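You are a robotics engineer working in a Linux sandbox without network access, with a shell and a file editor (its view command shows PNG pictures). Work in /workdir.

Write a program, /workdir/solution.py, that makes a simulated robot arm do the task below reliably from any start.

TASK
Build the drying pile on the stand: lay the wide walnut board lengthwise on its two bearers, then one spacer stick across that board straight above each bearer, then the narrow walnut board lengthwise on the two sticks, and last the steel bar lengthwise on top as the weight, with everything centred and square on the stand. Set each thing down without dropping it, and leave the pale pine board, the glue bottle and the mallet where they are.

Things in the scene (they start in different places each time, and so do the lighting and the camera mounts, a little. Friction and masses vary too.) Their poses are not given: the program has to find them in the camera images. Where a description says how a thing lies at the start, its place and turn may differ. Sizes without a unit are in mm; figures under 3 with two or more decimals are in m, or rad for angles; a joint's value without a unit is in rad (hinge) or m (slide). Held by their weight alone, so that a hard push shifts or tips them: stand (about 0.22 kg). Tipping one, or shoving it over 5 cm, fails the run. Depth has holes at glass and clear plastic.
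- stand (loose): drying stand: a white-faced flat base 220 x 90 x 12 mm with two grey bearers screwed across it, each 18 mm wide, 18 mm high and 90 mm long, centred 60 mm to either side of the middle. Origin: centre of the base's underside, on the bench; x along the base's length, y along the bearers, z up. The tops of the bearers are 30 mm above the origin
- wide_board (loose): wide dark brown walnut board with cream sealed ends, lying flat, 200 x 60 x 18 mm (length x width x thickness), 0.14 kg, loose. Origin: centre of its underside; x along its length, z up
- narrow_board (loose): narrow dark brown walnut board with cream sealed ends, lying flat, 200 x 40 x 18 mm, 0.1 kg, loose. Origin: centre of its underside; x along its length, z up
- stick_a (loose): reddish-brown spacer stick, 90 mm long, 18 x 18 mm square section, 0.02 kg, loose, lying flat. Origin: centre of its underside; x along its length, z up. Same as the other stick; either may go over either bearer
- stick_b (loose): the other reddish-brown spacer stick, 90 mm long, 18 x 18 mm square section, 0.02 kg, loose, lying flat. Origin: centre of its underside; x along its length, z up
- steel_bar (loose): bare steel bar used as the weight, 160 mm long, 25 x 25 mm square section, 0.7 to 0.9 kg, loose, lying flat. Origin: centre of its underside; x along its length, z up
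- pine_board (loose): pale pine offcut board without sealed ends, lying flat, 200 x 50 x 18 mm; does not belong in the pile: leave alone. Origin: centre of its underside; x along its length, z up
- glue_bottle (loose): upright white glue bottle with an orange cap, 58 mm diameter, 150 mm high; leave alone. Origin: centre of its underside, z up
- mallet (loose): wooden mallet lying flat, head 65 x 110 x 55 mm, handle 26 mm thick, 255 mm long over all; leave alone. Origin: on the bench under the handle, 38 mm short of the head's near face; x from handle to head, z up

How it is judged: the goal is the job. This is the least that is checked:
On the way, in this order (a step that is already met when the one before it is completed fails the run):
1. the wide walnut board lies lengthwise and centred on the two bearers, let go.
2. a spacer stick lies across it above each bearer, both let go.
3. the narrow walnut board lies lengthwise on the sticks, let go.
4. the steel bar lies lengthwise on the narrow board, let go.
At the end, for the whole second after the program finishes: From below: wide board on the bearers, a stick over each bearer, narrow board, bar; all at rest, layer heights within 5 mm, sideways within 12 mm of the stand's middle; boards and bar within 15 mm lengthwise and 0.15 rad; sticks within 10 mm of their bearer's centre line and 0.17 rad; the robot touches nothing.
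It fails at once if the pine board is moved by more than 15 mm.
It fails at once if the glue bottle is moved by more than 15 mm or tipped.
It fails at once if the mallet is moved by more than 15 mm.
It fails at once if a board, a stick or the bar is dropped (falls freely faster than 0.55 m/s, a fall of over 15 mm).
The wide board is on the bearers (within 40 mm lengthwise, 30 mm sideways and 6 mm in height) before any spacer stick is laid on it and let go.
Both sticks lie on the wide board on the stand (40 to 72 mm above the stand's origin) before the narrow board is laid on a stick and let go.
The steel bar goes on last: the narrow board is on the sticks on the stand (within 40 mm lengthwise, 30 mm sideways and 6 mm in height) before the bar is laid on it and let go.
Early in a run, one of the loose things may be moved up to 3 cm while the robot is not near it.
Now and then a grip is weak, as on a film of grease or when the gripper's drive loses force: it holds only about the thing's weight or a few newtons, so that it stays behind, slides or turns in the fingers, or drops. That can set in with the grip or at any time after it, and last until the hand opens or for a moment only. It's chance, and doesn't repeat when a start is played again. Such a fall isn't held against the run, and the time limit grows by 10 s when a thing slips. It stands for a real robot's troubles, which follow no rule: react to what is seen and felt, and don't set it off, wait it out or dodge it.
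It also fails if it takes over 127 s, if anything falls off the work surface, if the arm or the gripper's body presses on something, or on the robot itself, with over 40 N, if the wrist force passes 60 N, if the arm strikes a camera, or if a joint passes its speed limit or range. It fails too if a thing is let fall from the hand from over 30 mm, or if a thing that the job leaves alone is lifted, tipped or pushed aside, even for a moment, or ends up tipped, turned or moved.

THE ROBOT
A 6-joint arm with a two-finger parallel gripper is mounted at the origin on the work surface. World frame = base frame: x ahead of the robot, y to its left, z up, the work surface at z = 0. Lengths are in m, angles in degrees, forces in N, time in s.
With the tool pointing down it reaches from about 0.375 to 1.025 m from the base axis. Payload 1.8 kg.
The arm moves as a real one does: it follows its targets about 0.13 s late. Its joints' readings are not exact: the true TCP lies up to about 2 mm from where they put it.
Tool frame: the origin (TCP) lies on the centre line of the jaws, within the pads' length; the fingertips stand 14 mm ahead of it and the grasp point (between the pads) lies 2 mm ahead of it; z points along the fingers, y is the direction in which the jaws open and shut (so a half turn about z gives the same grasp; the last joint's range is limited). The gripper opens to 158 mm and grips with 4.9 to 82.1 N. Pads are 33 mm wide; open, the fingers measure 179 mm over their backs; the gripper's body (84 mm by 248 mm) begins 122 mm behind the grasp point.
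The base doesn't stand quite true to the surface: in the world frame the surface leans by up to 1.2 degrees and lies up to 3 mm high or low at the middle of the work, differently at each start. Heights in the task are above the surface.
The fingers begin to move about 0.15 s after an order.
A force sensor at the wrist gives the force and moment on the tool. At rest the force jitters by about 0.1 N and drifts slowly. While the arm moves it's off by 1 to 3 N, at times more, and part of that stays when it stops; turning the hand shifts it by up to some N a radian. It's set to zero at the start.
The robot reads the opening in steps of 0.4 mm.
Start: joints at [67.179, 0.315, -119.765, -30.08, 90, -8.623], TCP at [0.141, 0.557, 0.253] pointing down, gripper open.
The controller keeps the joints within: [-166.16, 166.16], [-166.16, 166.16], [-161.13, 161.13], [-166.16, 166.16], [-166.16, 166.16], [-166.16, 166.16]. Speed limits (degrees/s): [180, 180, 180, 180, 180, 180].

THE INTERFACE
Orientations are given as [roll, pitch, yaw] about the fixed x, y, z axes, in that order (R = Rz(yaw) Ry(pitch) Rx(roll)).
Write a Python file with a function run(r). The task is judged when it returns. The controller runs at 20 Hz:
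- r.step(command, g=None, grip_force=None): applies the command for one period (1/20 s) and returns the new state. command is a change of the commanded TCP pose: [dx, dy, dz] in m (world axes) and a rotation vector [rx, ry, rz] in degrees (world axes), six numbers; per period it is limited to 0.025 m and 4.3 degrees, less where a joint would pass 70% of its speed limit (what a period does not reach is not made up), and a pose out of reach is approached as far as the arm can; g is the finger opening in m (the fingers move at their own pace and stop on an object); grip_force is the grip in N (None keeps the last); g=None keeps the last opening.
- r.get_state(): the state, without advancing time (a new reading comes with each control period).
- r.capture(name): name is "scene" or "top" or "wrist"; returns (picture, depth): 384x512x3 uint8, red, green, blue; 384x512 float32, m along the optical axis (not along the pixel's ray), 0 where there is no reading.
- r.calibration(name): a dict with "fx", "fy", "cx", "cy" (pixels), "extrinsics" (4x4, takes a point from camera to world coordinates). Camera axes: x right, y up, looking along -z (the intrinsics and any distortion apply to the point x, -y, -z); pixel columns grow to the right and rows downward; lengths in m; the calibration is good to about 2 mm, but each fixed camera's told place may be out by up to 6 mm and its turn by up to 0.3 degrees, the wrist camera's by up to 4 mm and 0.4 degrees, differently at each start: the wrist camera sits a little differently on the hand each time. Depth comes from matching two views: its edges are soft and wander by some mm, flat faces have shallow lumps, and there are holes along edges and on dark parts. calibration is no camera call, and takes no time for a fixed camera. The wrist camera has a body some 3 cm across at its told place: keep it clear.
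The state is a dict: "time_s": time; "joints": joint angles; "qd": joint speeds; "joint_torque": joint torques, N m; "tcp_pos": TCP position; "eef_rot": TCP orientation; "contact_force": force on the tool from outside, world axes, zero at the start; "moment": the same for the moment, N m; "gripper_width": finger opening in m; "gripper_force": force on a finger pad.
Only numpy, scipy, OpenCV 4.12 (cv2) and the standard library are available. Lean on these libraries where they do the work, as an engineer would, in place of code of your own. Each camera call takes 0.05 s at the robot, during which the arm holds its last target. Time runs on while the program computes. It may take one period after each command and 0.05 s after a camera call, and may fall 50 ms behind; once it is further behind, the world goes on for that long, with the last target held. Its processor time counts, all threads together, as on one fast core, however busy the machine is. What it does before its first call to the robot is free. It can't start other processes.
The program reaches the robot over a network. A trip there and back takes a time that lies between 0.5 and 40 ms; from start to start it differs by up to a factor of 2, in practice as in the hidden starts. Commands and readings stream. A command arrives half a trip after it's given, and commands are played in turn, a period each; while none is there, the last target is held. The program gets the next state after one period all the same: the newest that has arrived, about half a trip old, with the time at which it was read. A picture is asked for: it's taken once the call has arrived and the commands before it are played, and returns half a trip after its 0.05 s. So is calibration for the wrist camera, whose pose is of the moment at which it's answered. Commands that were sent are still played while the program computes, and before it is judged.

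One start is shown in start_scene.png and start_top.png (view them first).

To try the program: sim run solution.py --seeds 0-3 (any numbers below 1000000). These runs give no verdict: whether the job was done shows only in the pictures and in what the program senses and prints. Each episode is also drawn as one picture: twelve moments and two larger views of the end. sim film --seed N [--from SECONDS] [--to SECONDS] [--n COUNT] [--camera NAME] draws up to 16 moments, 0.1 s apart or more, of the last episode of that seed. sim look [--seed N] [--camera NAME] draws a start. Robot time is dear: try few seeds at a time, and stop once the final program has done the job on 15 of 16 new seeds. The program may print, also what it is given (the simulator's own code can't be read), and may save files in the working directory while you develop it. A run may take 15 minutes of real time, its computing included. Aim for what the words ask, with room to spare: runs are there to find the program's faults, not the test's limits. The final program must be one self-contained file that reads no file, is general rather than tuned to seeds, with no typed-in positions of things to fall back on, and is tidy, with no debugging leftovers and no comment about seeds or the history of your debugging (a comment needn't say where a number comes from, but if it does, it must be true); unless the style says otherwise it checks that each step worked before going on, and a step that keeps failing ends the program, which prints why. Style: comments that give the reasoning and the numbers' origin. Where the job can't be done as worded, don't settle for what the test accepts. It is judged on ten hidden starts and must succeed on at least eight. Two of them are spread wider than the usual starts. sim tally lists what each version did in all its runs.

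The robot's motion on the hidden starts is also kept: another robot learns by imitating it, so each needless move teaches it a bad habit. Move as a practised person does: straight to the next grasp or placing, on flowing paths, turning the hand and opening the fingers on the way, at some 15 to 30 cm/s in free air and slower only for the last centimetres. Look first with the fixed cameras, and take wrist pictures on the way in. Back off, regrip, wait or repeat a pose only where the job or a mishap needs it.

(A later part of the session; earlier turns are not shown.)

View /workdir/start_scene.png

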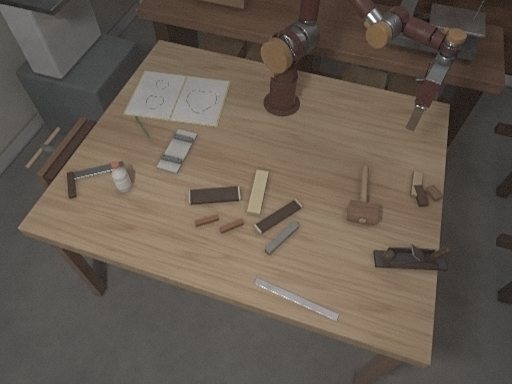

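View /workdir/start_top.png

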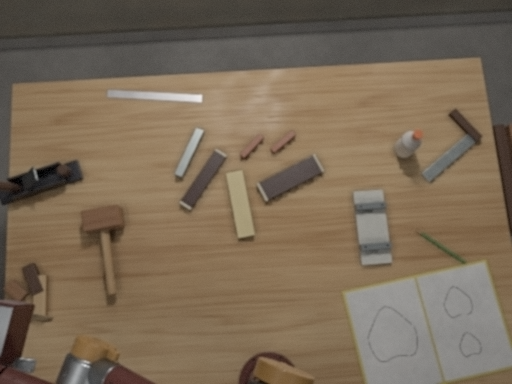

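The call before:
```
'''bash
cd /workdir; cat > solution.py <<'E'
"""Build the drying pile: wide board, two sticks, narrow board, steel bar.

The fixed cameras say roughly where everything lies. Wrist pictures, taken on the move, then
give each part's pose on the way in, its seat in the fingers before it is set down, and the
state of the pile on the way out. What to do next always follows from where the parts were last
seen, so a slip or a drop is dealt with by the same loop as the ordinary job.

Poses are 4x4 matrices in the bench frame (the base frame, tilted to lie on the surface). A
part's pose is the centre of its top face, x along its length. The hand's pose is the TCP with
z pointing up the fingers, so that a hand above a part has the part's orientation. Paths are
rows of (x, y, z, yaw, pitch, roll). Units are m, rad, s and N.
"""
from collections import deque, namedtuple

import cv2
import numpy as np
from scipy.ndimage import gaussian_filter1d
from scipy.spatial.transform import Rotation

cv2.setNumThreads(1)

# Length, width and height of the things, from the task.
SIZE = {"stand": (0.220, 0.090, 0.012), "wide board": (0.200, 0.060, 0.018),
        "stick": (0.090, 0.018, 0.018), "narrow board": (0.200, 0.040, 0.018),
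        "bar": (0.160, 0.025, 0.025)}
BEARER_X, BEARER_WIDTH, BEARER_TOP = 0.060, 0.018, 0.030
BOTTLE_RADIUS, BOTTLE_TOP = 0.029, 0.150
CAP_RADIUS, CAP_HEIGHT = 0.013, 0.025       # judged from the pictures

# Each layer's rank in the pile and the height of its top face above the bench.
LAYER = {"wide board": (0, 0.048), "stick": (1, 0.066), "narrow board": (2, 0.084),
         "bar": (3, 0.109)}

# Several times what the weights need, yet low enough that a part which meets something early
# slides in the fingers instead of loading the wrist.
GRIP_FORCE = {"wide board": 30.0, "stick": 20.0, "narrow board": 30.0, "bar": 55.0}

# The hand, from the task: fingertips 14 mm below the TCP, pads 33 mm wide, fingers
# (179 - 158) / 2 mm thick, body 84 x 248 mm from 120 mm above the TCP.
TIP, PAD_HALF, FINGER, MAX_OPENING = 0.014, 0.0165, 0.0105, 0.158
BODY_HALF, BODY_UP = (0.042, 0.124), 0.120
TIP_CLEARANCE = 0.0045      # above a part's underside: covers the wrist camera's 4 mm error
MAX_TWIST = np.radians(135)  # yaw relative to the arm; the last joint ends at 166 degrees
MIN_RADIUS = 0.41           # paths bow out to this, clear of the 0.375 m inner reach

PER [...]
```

View /workdir/pics/a.png

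```text
data/cap0.pkl 0.52 mount [ 76.95   19.458 213.674] 207
    stand [(1.68, 0.4, -0.16), (1.35, 0.42, -0.16), (1.29, 0.39, -0.16), (0.77, 0.04, -0.59)]
    wide board [(1.59, 0.5, 0.06), (1.28, 0.51, 0.07), (1.23, 0.49, 0.05), (1.22, 0.48, 0.25)]
    stick [(0.99, 0.63, -0.14), (0.79, 0.72, 0.0), (0.27, 0.28, 0.62), (0.0, 0.08, 0.71)]
    narrow board [(1.53, 0.48, 0.25), (1.31, 0.49, 0.26), (1.22, 0.47, 0.23), (0.98, 0.49, 0.07)]
    bar [(1.56, 0.67, 0.23), (0.84, 0.63, -0.61), (0.6, 0.87, 0.22), (0.54, 0.88, 0.36)]
data/cap1.pkl 0.6 mount [ 79.291  20.983 213.697] 191
    stand [(1.55, 0.52, 0.03), (1.36, 0.51, 0.03), (1.22, 0.54, 0.03), (0.67, 0.18, -0.62)]
    wide board [(1.45, 0.49, -0.25), (1.38, 0.45, 0.3), (1.15, 0.46, 0.31), (1.13, 0.44, 0.29)]
    stick [(0.7, 0.7, 0.07), (0.58, 0.67, -0.13), (0.42, 0.28, 0.62), (0.0, 0.05, 0.46)]
    narrow board [(1.35, 0.46, 0.3), (1.06, 0.49, -0.23), (1.06, 0.47, 0.31), (1.04, 0.44, 0.29)]
    bar [(1.51, 0.6, 0.2), (0.69, 0.87, 0.23), (0.65, 0.88, 0.36), (0.65, 0.62, -0.57)]
    grasp wide board [-0.07   0.    -0.001  0.    -0.     0.   ]
data/cap2.pkl 0.51 mount [ 78.466  17.147 213.682] 212
    stand [(1.59, 0.62, -0.29), (1.35, 0.62, -0.29), (1.2, 0.65, -0.28), (0.66, 0.03, -0.57)]
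    wide board [(1.45, 0.42, 0.15), (1.41, 0.45, -0.19), (1.22, 0.46, -0.18), (1.16, 0.43, 0.17)]
    stick [(1.13, 0.61, -0.08), (0.94, 0.65, -0.01), (0.0, 0.73, 0.5), (0.0, 0.03, 0.72)]
    narrow board [(1.18, 0.45, -0.19), (0.92, 0.46, -0.17), (0.9, 0.43, -0.19), (0.64, 0.66, -0.62)]
    bar [(1.6, 0.6, 0.07), (0.54, 0.86, 0.24), (0.37, 0.86, 0.28), (0.34, 0.87, 0.32)]
data/cap3.pkl 0.56 mount [ 80.281  20.573 213.661] 179
    stand [(1.45, 0.49, -0.17), (1.17, 0.5, -0.17), (1.09, 0.47, -0.16), (0.66, 0.24, -0.55)]
    wide board [(1.61, 0.5, 0.17), (1.32, 0.49, 0.19), (1.24, 0.61, 0.32), (1.24, 0.51, 0.16)]
    stick [(0.96, 0.66, 0.12), (0.95, 0.63, 0.05), (0.0, 0.51, 0.36), (0.0, 0.06, 0.45)]
    narrow board [(1.5, 0.61, 0.32), (1.22, 0.62, 0.31), (1.2, 0.61, 0.34), (1.02, 0.51, 0.18)]
    bar [(1.57, 0.57, -0.04), (1.24, 0.59, -0.05), (0.8, 0.89, 0.37), (0.67, 0.88, 0.36)]
data/cap4.pkl 0.54 mount [ 76.636  20.023 213.679] 192
    stand [(1.38, 0.5, -0.23), (1.17, 0.5, -0.22), (1.11, 0.53, -0.23), (0.93, 0.13, -0.29)]
    wide board [(1.45, 0.41, 0.3), (1.2, 0.42, 0.31), (1.2, 0.4, 0.29), (0.9, 0.63, 0.6)]
    stick [(0.76, 0.64, -0.03), (0.67, 0.61, 0.04), (0.0, -0.01, 0.43), (0.0, -0.02, 0.67)]
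    narrow board [(1.18, 0.41, 0.3), (0.93, 0.4, 0.29), (0.91, 0.41, 0.31), (0.78, 0.64, 0.18)]
    bar [(1.49, 0.7, -0.06), (0.61, 0.6, -0.57), (0.56, 0.86, 0.23), (0.53, 0.89, 0.37)]
data/cap5.pkl 0.59 mount [ 77.618  20.966 213.656] 201
    stand [(1.54, 0.43, 0.03), (1.36, 0.42, 0.03), (1.27, 0.45, 0.03), (0.77, 0.24, -0.56)]
    wide board [(1.34, 0.64, -0.11), (1.1, 0.58, 0.27), (1.02, 0.65, -0.12), (1.01, 0.6, 0.27)]
    stick [(0.82, 0.61, 0.07), (0.81, 0.59, 0.13), (0.71, 0.62, 0.07), (0.57, 0.3, 0.7)]
    narrow board [(1.2, 0.58, 0.27), (1.09, 0.59, 0.28), (1.0, 0.63, -0.12), (0.86, 0.63, 0.29)]
    bar [(1.54, 0.62, -0.25), (0.5, 0.88, 0.36), (0.37, 0.87, 0.34), (0.36, 0.89, 0.23)]
data/cap6.pkl 0.5 mount [ 76.266  21.009 213.715] 176
    stand [(1.51, 0.41, 0.34), (1.28, 0.42, 0.34), (1.18, 0.39, 0.34), (0.75, 0.2, -0.34)]
    wide board [(1.61, 0.49, -0.08), (1.43, 0.6, -0.34), (1.35, 0.5, -0.09), (1.17, 0.61, -0.33)]
    stick [(1.11, 0.64, -0.08), (1.03, 0.58, 0.01), (0.55, 0.33, 0.66), (0.0, 0.02, 0.68)]
    narrow board [(1.21, 0.6, -0.34), (1.01, 0.5, -0.08), (1.0, 0.61, -0.33), (0.93, 0.58, -0.34)]
    bar [(1.57, 0.61, 0.22), (0.87, 0.6, -0.57), (0.66, 0.86, 0.23), (0.53, 0.89, 0.37)]
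data/cap7.pkl 0.57 mount [ 76.941  18.692 213.705] 186
    stand [(1.49, 0.49, 0.19), (1.28, 0.48, 0.19), (1.25, 0.51, 0.19), (0.88, 0.14, -0.3)]
    wide board [(1.5, 0.51, 0.02), (1.38, 0.5, -0.32), (1.2, 0.48, -0.31), (0.81, 0.63, 0.61)]
    stick [(1.2, 0.7, -0.1), (1.06, 0.69, -0.1), (0.83, 0.72, -0.09), (0.74, 0.6, -0.16)]
    narrow board [(1.37, 0.5, -0.32), (1.12, 0.48, -0.31), (1.07, 0.51, -0.32), (1.01, 0.52, 0.03)]
    bar [(1.33, 0.7, 0.06), (0.47, 0.6, -0.58), (0.39, 0.89, 0.37), (0.34, 0.88, 0.24)]
    grasp narrow board [-0.06   0.    -0.001  0.    -0.     0.   ]
```

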